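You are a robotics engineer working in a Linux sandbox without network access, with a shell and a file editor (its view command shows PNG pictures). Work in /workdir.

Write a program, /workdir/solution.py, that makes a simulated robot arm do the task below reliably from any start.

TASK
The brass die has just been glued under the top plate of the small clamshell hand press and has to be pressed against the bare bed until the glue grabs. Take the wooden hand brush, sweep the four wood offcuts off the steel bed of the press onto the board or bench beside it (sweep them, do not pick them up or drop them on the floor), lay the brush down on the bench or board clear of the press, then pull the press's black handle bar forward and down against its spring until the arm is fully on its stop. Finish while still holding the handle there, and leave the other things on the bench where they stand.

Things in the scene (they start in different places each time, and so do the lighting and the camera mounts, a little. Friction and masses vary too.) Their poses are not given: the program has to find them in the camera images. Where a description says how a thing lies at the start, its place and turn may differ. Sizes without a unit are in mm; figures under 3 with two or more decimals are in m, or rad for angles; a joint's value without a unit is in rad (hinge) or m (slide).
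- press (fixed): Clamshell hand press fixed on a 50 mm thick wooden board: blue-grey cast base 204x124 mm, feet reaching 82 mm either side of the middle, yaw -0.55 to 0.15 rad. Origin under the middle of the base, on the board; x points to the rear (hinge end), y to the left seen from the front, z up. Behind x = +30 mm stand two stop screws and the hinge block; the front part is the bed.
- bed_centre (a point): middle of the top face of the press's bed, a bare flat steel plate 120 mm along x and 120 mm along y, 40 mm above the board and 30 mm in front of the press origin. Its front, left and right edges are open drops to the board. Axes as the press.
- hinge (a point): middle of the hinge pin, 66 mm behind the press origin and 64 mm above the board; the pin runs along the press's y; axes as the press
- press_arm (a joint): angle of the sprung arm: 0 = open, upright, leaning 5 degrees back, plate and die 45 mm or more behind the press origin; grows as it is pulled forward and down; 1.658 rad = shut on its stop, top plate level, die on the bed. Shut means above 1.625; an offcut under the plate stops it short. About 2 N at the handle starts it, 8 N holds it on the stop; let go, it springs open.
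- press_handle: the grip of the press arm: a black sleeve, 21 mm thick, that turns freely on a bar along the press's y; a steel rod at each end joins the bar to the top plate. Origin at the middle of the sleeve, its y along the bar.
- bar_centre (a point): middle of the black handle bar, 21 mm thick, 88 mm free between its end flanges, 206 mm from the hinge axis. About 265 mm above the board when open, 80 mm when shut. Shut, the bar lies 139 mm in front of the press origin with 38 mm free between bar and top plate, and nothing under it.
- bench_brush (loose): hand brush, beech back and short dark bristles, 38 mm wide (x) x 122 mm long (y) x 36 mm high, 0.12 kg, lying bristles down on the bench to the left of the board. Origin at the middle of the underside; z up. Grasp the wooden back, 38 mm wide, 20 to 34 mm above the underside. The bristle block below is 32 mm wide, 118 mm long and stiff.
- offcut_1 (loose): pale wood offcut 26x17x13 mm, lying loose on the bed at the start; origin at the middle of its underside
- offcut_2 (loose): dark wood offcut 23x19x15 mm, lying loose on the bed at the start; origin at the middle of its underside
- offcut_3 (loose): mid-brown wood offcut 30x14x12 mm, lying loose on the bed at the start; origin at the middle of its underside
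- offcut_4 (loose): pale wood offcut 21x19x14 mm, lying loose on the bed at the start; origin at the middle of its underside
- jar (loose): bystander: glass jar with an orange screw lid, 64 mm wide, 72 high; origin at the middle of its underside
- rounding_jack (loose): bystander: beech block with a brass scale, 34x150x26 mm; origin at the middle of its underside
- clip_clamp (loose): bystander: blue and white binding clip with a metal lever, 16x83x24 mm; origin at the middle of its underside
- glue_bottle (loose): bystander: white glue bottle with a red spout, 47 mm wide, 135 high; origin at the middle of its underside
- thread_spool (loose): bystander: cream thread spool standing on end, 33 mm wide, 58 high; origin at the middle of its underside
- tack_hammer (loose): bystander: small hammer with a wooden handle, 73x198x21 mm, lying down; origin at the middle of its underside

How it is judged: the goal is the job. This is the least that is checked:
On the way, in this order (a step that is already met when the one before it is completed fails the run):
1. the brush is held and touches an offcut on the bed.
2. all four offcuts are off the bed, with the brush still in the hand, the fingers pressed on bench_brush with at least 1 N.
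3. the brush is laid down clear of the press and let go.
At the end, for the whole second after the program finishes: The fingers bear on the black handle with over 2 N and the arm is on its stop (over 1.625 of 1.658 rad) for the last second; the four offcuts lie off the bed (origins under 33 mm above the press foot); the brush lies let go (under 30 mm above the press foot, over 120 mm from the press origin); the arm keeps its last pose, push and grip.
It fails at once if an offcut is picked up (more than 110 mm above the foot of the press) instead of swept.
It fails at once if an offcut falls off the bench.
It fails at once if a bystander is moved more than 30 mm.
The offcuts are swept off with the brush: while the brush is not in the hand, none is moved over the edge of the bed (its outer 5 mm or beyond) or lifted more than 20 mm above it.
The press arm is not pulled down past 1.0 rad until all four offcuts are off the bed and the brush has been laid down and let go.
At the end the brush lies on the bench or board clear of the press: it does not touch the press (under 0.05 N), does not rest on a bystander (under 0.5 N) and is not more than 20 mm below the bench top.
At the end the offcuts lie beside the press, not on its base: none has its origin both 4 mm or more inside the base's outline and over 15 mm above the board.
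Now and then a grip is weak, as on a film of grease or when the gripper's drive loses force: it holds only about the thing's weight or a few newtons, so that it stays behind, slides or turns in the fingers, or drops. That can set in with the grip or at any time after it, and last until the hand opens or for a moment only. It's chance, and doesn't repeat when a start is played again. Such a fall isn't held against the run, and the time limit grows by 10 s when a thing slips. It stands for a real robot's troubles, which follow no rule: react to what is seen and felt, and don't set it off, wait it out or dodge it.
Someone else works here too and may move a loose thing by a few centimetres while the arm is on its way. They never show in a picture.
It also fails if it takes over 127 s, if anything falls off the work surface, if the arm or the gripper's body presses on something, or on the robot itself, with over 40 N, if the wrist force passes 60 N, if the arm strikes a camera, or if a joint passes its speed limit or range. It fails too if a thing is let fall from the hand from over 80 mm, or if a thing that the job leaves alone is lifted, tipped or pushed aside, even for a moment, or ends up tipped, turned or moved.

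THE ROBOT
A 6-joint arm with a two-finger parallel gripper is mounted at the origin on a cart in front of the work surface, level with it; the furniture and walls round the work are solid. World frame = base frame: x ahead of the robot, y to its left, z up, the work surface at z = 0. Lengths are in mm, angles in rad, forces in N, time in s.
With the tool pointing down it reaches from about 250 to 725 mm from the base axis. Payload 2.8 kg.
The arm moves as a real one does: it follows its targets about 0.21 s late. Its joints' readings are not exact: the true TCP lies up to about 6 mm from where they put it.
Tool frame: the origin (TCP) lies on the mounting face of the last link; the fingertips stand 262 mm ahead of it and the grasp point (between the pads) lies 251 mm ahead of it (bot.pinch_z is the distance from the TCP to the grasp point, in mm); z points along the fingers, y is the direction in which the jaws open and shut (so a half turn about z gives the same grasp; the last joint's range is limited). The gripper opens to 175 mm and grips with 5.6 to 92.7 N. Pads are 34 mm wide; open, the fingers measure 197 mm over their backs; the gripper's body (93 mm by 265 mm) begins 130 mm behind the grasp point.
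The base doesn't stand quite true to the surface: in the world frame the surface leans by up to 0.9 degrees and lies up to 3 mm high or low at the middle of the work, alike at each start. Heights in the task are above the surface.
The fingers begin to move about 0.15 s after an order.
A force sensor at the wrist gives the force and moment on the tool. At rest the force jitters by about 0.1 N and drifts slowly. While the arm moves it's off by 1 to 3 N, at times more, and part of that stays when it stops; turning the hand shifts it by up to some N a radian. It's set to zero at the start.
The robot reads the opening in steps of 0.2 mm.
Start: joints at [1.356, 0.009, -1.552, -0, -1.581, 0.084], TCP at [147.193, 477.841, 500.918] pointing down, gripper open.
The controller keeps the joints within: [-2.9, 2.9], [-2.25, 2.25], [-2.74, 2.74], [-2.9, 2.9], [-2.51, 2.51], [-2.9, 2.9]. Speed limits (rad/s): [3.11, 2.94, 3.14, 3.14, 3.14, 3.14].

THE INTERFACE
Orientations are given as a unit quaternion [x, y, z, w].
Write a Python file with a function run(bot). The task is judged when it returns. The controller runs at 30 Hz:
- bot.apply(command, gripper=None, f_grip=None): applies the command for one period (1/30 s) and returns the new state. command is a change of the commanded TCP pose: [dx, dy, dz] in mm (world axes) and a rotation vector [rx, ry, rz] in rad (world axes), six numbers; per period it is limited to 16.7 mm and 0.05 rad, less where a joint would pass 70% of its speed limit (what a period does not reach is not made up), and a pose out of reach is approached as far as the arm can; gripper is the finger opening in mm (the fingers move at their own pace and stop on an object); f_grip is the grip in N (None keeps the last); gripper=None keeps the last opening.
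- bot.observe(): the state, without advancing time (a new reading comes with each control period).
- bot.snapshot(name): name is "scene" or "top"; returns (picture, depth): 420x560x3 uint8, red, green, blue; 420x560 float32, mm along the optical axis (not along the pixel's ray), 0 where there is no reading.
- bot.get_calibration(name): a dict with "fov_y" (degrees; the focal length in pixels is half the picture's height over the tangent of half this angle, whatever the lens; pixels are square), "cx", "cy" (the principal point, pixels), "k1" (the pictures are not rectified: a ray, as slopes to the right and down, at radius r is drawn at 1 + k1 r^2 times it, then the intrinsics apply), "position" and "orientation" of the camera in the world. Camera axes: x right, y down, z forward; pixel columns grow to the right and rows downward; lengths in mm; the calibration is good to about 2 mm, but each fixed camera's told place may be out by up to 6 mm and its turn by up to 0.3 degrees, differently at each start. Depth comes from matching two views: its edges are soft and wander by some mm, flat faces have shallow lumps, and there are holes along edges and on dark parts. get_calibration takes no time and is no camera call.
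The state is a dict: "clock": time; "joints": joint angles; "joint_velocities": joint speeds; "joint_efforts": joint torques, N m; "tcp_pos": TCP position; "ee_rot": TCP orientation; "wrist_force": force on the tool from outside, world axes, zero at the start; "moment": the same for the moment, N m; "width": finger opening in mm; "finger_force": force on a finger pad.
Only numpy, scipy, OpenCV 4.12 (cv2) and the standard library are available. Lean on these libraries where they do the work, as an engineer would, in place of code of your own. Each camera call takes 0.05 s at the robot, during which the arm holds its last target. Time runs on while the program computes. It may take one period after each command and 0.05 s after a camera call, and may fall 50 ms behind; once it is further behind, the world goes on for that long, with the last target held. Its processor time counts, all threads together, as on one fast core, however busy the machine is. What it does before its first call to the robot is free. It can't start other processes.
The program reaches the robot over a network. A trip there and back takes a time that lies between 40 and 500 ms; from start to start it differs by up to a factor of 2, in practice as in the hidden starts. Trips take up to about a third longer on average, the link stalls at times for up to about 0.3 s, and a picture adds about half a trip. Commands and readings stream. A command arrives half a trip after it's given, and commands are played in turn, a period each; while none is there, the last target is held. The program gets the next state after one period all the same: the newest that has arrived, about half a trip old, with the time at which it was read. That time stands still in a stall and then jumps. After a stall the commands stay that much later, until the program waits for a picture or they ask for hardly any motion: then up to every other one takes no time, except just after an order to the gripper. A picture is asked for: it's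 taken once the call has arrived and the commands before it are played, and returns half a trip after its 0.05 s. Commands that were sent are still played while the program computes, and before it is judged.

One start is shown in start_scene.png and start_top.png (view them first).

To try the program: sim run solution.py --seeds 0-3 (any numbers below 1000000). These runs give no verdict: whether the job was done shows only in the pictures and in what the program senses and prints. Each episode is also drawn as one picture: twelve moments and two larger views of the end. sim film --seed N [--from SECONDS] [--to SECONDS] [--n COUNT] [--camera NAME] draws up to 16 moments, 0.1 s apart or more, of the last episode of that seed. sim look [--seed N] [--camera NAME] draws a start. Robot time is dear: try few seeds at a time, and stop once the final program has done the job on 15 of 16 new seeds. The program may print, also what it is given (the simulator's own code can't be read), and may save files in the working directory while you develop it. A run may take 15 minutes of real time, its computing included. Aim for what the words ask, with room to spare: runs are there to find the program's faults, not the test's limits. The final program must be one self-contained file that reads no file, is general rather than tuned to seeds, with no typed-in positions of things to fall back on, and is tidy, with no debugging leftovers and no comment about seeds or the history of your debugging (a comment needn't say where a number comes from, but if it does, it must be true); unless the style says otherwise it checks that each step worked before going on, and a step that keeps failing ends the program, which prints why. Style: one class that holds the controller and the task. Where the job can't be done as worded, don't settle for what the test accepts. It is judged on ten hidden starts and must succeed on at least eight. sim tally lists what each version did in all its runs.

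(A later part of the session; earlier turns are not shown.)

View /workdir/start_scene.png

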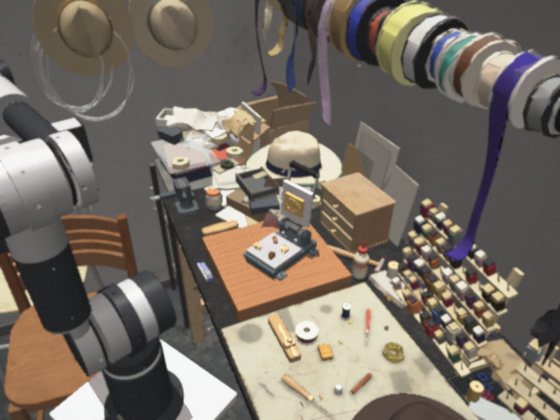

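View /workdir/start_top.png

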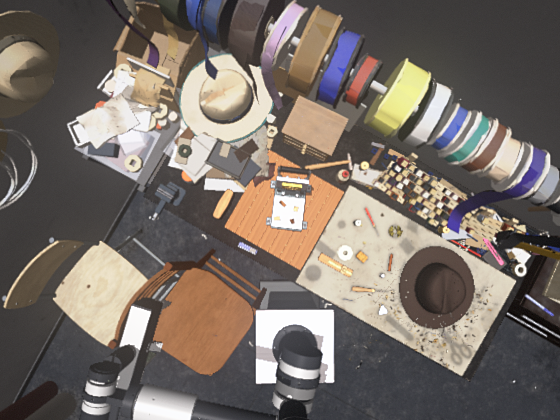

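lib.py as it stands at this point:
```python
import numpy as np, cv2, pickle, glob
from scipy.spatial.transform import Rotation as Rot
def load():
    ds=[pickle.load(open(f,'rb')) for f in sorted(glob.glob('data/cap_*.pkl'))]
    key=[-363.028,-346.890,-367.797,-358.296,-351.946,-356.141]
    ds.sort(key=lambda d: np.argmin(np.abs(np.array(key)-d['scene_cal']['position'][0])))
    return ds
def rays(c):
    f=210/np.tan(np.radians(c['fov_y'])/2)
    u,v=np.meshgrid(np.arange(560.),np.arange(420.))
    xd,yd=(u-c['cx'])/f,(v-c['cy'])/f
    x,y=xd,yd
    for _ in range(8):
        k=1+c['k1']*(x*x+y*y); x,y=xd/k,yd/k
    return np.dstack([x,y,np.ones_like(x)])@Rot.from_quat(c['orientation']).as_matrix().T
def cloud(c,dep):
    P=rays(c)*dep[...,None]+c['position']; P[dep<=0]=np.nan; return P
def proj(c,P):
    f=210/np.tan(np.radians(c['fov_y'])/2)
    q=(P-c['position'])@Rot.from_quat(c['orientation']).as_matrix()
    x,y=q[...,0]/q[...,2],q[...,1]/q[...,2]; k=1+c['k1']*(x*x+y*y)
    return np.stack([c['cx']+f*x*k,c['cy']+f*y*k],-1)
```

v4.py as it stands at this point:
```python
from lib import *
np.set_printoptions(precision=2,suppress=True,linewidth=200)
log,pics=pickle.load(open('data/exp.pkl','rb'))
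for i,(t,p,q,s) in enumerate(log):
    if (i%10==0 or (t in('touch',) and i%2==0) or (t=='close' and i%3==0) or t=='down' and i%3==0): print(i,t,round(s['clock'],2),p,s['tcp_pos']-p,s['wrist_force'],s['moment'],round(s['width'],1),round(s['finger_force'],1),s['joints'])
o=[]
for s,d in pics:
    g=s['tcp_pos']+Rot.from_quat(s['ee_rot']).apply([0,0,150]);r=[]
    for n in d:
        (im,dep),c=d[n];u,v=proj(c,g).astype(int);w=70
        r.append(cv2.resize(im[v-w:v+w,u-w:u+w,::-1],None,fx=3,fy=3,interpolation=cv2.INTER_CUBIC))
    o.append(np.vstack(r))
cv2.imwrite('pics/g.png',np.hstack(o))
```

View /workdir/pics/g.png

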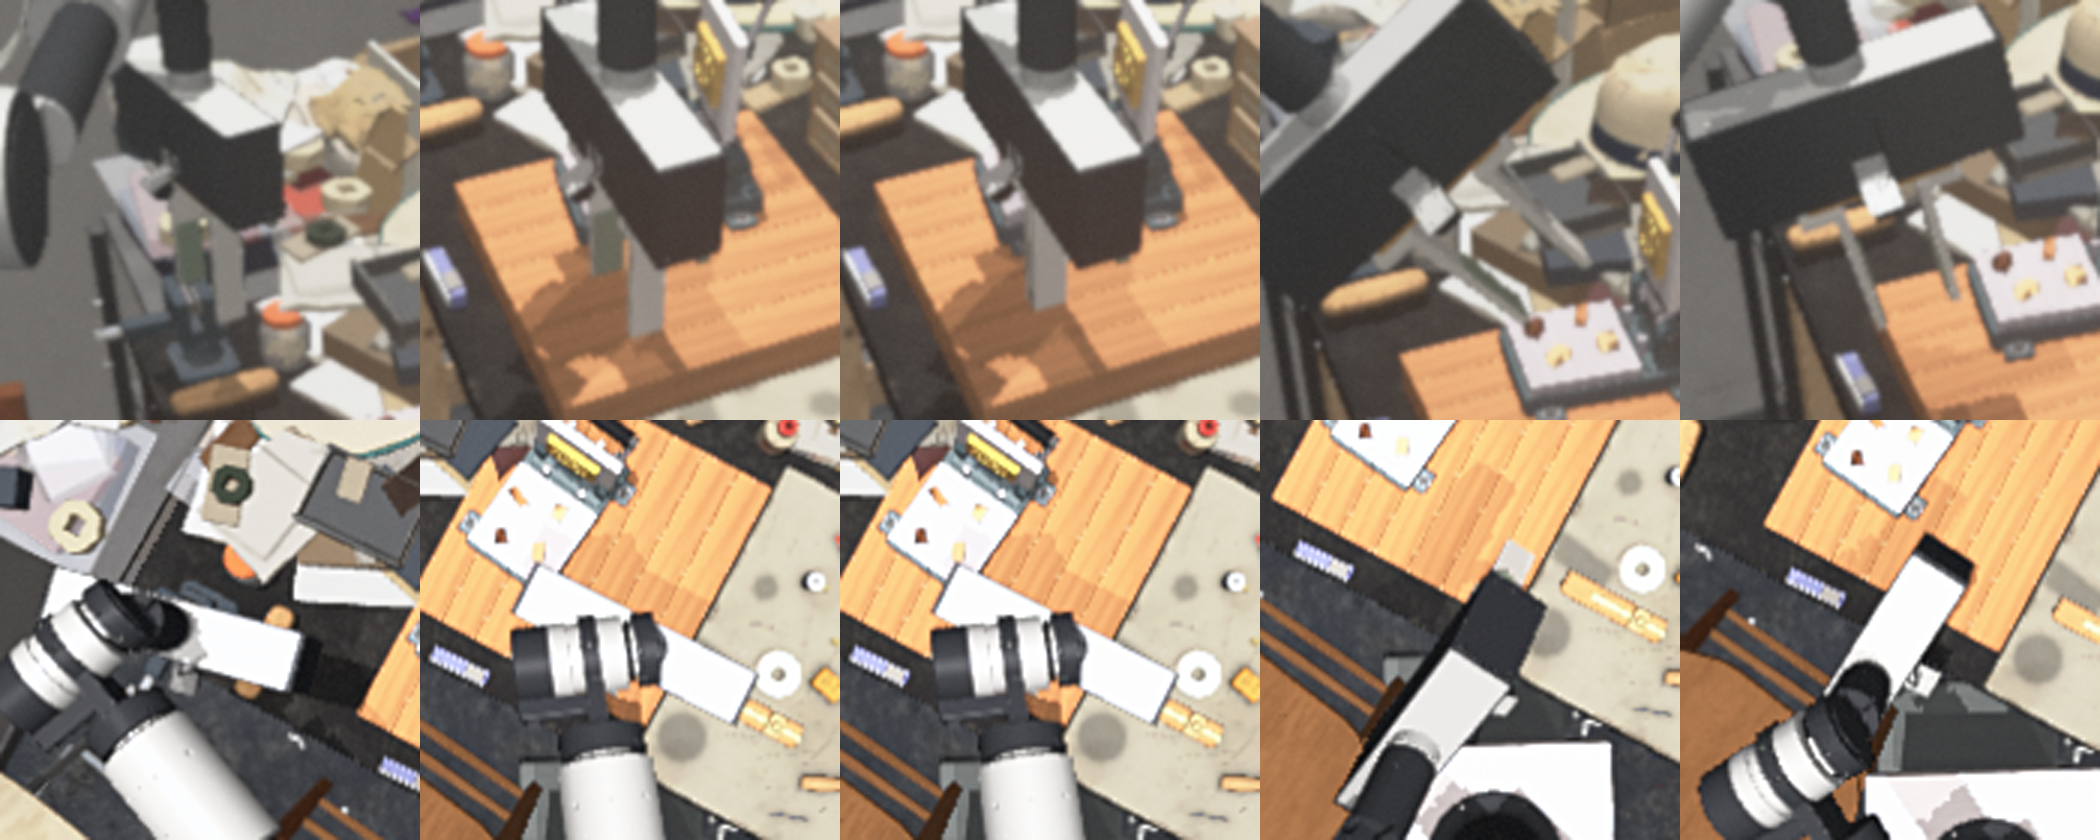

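```bash
cd /workdir; cat > kin.py <<'E'
from lib import *
from scipy.optimize import least_squares
def fk(q,p,full=False):
    d1,a2,a3,d4,off,d6,e6=p
    R=Rot.from_euler('z',q[0]); P=np.array([0,0,d1])+R.apply([0,off,0])
    R=R*Rot.from_euler('y',q[1]); P=P+R.apply([0,0,a2]); E=P
    R=R*Rot.from_euler('y',-q[2]); P=P+R.apply([a3,0,d4]); W=P
    R=R*Rot.from_euler('z',q[3])*Rot.from_euler('y',-q[4]); P=P+R.apply([0,e6,d6])
    R=R*Rot.from_euler('z',q[5])*Rot.from_euler('z',np.pi)
    return (P,R,E,W) if full else (P,R)
if __name__=='__main__':
    log,_=pickle.load(open('data/exp.pkl','rb')); S=[l[3] for l in log[::8]]
    r=least_squares(lambda p:np.concatenate([fk(s['joints'],p)[0]-s['tcp_pos'] for s in S]),[250,400,0,500,-40,150,0])
    print(r.x,np.abs(r.fun).max(),[(fk(s['joints'],r.x)[1].inv()*Rot.from_quat(s['ee_rot'])).as_rotvec().round(3) for s in S[::20]])
E
python3 kin.py
for s in $(seq 6 29); do sim look --seed $s --camera top; done > looks.txt; cat > v5.py <<'E'
from lib import *
fs=[l.split()[-1] for l in open('looks.txt')]
o=[]
for f in fs:
    im=cv2.imread(f); k=im.shape[0]/420
    o.append(cv2.resize(im[int(130*k):int(280*k),int(170*k):int(360*k)],(342,270),interpolation=cv2.INTER_CUBIC))
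print(im.shape)
cv2.imwrite('pics/many.png',np.vstack([np.hstack(o[i:i+6]) for i in range(0,24,6)]))
ds=load()
X,Y=np.meshgrid(np.arange(800,480,-1.),np.arange(500,50,-1.),indexing='ij')
from scipy.interpolate import griddata
d=ds[3];c=d['top_cal'];P=cloud(c,np.median([s[1] for s in d['top']],0));k=np.isfinite(P[...,0])&(P[...,0]>400)&(P[...,0]<900)&(P[...,2]<400)
Z=griddata(P[k][:,:2],P[k][:,2]-5,(X,Y),'nearest');C=griddata(P[k][:,:2],d['top'][0][0][k][:,::-1],(X,Y),'nearest')
C=cv2.resize(C,None,fx=4,fy=4)
for i in range(0,320,20):
    for j in range(0,450,20): cv2.putText(C,'%d'%Z[i,j],(j*4-10,i*4+4),0,.45,(255,0,255) if (i%100 or j%100) else (0,200,0),2)
cv2.imwrite('pics/cl.png',C)
E
python3 v5.py
```

View /workdir/pics/many.png

View /workdir/pics/cl.png

```text
[ 2.89030000e+02  3.51390000e+02  5.20679982e-12  4.95290000e+02
  8.68000000e+00  1.44490000e+02 -5.04400000e+01] 1.1254996934439987e-11 [array([ 0., -0., -0.]), array([0., 0., 0.]), array([0., 0., 0.]), array([ 0.,  0., -0.]), array([-0.,  0., -0.])]
(420, 560, 3)
[ WARN:0@1.002] global loadsave.cpp:1063 imwrite_ Unsupported depth image for selected encoder is fallbacked to CV_8U.
```

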